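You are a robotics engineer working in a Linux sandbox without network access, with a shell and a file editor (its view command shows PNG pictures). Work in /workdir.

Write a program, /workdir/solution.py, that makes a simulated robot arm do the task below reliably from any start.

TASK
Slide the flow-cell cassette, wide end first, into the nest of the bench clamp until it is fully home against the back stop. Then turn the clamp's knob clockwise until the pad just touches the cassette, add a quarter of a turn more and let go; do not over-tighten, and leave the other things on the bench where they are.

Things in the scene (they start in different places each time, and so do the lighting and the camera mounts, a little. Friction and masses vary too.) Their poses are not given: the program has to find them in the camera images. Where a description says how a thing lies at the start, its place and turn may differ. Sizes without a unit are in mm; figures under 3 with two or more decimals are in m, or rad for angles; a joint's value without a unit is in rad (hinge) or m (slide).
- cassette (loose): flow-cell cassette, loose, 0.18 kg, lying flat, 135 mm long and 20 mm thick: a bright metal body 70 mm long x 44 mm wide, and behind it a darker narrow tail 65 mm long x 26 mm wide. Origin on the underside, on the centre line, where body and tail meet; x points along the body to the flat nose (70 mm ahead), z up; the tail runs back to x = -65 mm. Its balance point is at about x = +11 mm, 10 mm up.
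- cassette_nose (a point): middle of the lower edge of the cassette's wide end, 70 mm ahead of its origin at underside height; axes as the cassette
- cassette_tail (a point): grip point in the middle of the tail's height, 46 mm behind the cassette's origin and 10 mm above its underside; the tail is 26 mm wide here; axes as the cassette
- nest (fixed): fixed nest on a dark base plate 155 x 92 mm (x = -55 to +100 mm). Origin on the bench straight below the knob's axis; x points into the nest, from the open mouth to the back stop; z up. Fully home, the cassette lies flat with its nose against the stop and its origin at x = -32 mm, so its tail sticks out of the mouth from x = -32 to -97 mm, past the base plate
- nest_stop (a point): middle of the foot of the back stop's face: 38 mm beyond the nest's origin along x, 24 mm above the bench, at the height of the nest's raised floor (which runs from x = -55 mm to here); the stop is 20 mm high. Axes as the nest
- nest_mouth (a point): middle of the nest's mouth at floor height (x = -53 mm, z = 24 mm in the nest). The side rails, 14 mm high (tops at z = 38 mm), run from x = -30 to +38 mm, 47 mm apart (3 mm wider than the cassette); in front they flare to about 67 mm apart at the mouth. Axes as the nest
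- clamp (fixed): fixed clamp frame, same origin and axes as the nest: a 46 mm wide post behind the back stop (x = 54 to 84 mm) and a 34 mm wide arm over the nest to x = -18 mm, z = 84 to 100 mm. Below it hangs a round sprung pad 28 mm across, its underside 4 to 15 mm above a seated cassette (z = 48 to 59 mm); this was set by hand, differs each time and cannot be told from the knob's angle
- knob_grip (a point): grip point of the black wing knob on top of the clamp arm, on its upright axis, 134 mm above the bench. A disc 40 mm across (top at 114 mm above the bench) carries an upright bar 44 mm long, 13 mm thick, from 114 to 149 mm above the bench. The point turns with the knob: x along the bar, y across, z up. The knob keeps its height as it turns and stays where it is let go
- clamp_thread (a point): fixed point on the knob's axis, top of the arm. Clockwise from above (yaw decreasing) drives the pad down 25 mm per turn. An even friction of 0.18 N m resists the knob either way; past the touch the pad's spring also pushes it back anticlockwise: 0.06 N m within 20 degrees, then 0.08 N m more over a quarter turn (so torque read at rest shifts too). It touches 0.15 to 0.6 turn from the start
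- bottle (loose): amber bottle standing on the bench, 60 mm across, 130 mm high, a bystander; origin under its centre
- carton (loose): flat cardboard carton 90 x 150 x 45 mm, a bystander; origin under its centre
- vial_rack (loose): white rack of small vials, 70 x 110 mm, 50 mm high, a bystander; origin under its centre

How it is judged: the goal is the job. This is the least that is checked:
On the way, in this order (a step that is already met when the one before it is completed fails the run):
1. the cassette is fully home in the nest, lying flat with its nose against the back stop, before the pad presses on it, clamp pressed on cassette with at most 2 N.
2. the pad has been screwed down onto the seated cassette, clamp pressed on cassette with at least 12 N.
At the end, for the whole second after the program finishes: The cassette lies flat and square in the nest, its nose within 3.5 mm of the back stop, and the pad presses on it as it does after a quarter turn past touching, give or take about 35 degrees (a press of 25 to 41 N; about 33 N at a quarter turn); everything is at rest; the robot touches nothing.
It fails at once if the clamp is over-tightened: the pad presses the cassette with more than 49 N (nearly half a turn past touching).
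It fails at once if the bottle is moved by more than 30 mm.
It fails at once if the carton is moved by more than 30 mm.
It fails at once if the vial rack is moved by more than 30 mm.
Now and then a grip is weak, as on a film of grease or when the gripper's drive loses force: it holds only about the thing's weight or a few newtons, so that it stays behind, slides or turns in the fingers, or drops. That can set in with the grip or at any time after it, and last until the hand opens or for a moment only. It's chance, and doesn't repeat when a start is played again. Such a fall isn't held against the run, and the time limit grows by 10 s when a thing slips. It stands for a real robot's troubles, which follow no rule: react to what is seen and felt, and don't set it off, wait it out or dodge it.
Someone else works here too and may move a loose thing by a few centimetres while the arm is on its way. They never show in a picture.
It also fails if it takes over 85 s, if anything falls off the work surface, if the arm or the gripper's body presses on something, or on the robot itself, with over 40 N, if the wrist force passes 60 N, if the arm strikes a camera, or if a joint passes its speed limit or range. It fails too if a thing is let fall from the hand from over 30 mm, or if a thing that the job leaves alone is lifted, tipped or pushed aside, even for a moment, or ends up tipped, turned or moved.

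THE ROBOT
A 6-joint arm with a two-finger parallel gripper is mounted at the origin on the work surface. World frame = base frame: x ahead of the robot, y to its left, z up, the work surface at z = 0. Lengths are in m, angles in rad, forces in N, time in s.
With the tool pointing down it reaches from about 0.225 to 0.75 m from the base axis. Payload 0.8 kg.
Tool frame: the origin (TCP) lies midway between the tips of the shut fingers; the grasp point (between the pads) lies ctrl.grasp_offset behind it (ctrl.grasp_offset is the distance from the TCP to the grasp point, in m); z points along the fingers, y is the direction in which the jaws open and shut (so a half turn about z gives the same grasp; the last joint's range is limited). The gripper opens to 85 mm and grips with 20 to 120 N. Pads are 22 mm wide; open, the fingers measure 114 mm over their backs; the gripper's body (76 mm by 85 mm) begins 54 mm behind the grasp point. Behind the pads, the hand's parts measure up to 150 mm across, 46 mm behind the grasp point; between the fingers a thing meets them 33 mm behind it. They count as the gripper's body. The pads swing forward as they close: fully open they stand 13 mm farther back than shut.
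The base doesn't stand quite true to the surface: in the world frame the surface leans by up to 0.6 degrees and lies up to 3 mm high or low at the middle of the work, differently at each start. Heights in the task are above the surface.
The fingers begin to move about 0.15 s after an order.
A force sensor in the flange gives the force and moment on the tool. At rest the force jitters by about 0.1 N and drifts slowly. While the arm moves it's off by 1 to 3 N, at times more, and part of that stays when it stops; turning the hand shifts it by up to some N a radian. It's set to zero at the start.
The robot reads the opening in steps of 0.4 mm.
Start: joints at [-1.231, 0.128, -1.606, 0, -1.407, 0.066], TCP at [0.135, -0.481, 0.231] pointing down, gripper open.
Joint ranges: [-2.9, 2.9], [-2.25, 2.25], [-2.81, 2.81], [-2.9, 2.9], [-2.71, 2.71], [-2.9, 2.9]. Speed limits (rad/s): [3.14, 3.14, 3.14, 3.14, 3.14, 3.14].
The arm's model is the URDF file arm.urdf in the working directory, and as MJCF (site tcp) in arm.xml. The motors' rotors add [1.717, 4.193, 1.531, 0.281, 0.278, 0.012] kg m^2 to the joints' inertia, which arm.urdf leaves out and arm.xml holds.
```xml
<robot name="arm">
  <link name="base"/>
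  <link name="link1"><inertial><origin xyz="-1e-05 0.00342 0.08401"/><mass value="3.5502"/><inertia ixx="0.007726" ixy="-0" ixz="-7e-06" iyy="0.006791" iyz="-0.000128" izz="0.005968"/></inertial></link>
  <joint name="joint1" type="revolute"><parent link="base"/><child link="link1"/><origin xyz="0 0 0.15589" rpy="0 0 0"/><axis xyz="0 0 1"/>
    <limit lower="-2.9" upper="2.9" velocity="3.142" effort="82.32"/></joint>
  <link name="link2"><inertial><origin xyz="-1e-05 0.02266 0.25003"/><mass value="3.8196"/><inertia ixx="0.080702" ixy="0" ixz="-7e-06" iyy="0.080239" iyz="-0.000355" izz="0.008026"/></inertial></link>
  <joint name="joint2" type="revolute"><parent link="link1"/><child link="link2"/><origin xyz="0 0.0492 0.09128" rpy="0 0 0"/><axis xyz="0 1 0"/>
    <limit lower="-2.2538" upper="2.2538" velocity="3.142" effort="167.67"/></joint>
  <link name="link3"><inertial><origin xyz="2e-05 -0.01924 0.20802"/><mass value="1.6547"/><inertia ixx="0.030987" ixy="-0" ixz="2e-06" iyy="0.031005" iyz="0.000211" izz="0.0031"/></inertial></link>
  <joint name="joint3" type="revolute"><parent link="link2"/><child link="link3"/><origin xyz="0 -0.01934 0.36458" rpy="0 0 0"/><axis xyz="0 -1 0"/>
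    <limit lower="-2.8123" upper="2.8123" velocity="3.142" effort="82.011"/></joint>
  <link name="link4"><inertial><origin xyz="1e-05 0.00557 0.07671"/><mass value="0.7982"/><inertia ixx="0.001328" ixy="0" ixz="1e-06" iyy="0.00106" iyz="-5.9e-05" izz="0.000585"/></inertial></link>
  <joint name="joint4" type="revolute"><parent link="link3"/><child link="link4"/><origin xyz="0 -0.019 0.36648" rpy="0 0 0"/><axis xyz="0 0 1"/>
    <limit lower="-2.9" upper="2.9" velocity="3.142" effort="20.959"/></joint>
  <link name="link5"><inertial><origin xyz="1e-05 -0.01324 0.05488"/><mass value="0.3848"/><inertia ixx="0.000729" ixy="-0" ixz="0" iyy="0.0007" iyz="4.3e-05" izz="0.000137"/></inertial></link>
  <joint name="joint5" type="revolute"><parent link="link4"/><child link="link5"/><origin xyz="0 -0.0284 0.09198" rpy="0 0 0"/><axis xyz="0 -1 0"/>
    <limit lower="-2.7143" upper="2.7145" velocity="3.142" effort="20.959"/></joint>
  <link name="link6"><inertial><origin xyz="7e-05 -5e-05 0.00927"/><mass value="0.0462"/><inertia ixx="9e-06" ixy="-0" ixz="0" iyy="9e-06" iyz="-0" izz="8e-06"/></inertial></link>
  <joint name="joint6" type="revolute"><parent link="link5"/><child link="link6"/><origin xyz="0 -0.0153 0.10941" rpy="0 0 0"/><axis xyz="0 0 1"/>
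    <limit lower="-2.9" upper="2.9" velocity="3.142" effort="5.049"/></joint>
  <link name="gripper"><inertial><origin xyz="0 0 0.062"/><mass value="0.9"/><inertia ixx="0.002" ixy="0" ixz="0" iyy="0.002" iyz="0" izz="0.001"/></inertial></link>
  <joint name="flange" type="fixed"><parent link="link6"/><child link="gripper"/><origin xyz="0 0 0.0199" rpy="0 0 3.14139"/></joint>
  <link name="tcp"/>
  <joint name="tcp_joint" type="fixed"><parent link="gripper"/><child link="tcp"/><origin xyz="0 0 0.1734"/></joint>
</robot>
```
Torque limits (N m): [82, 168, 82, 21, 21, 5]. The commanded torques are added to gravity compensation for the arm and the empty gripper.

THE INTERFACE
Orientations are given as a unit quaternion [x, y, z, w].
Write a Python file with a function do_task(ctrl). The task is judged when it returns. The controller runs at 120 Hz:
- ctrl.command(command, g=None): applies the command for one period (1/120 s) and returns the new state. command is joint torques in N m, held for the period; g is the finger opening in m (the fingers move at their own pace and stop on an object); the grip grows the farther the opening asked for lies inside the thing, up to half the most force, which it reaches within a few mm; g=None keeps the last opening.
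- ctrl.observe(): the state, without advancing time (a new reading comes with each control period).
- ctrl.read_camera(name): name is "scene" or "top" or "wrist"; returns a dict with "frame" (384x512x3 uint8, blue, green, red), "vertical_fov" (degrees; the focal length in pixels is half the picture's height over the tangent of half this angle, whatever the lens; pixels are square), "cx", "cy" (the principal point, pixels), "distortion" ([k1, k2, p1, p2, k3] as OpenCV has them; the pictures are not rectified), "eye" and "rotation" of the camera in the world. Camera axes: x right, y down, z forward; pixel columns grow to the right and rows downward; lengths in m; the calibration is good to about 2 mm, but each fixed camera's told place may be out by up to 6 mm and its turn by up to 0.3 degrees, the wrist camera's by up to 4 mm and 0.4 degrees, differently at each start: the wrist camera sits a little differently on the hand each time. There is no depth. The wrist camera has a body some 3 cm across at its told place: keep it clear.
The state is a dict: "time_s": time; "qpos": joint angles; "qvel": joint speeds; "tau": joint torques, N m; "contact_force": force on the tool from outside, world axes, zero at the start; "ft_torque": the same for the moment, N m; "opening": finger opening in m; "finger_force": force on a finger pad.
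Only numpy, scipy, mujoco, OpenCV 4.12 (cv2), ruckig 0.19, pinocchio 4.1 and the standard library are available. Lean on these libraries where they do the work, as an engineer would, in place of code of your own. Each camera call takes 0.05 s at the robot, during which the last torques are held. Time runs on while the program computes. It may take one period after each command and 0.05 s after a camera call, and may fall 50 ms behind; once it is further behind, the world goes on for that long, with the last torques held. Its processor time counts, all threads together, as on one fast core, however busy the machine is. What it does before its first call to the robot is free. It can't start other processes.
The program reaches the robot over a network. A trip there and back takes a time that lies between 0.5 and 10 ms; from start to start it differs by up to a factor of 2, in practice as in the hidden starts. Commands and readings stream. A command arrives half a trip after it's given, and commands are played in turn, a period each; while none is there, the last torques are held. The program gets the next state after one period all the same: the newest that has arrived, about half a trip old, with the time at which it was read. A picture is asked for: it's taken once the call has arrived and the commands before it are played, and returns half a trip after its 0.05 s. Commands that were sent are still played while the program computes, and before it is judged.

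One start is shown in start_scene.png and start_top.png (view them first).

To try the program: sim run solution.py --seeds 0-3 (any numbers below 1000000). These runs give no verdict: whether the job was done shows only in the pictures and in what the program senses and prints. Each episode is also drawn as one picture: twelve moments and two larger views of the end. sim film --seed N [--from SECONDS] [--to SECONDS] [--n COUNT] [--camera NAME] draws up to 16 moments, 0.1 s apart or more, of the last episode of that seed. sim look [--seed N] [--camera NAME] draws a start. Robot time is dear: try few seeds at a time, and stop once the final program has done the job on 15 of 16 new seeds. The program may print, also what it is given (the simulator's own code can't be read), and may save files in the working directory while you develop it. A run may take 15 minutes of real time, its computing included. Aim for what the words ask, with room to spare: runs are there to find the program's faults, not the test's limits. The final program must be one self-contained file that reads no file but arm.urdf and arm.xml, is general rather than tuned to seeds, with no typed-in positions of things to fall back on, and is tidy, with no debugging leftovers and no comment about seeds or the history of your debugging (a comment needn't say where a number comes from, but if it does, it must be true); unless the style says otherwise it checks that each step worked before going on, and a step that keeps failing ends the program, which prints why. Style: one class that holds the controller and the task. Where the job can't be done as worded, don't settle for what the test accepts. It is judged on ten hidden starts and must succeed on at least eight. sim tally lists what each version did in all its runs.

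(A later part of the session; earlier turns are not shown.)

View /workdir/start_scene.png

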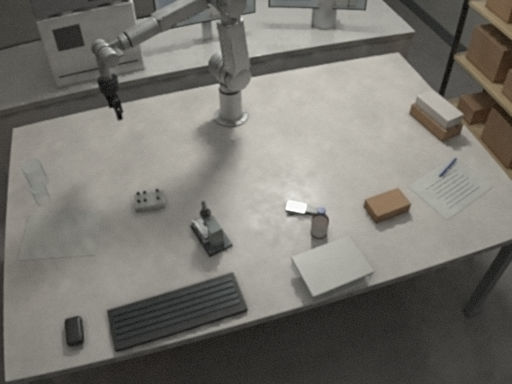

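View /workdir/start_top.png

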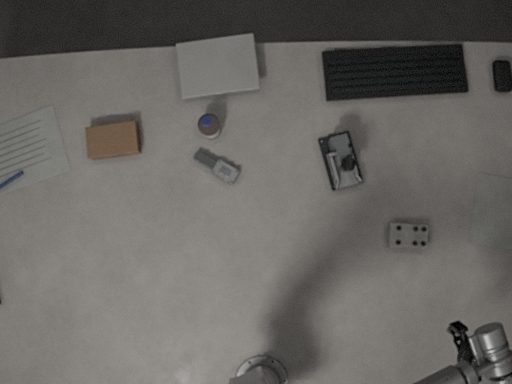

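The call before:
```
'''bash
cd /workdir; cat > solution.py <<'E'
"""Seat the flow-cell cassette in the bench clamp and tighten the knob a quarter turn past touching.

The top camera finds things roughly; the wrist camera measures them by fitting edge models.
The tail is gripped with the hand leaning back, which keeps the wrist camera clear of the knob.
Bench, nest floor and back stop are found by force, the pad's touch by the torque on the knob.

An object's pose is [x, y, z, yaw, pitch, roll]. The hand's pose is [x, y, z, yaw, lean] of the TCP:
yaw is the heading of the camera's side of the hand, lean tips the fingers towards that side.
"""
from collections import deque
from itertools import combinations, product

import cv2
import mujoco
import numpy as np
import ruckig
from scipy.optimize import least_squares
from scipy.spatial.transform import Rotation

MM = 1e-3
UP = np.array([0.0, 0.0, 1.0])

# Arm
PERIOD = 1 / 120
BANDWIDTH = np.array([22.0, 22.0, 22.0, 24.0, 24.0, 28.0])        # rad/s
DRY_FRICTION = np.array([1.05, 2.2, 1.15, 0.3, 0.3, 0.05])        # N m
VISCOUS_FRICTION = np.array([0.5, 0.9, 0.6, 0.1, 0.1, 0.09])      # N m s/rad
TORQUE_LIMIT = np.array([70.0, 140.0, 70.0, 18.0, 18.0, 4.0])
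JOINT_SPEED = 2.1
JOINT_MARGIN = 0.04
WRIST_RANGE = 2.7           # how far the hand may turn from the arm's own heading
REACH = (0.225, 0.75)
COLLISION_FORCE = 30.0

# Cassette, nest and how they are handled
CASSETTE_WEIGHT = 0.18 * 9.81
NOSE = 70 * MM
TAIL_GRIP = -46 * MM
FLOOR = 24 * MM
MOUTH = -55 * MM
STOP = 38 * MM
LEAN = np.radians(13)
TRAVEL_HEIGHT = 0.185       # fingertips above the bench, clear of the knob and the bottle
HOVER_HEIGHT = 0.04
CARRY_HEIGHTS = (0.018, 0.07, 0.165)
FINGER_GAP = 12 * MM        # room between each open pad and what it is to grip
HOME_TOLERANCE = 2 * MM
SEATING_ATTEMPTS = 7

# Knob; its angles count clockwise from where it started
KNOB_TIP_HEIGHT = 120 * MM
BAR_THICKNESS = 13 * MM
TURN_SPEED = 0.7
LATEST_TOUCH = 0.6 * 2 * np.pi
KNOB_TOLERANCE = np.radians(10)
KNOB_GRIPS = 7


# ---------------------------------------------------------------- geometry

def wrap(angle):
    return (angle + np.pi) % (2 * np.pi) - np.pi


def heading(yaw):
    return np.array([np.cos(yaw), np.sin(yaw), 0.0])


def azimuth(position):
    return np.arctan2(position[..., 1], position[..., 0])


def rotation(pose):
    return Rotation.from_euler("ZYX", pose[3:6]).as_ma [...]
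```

View /tmp/z.png

```text
0 ['carton', 'bottle', 'rack'] 0.3290750980377197 0.06096625328063965 0.22265195846557617
47 ['carton', 'bottle'] 0.31379270553588867 0.07286858558654785 0.24295520782470703
[ 0.5318  0.0614 -0.0019  0.5911 -0.008  -0.    ] 0.05697464942932129
None 0.009241342544555664
None 0.008432865142822266
None 0.009419918060302734
None 0.05187702178955078
[ 0.534   0.0548 -0.0002  0.5878  0.0134 -0.0001] 0.04753828048706055
[0.534  0.0546 0.0008 0.5924 0.0015 0.    ] 0.05650901794433594
[ 0.5336  0.0545  0.0019  0.5923 -0.0046 -0.0001] 0.06727409362792969
[0.5335 0.0545 0.0024 0.5928 0.0012 0.    ] 0.07122802734375
```

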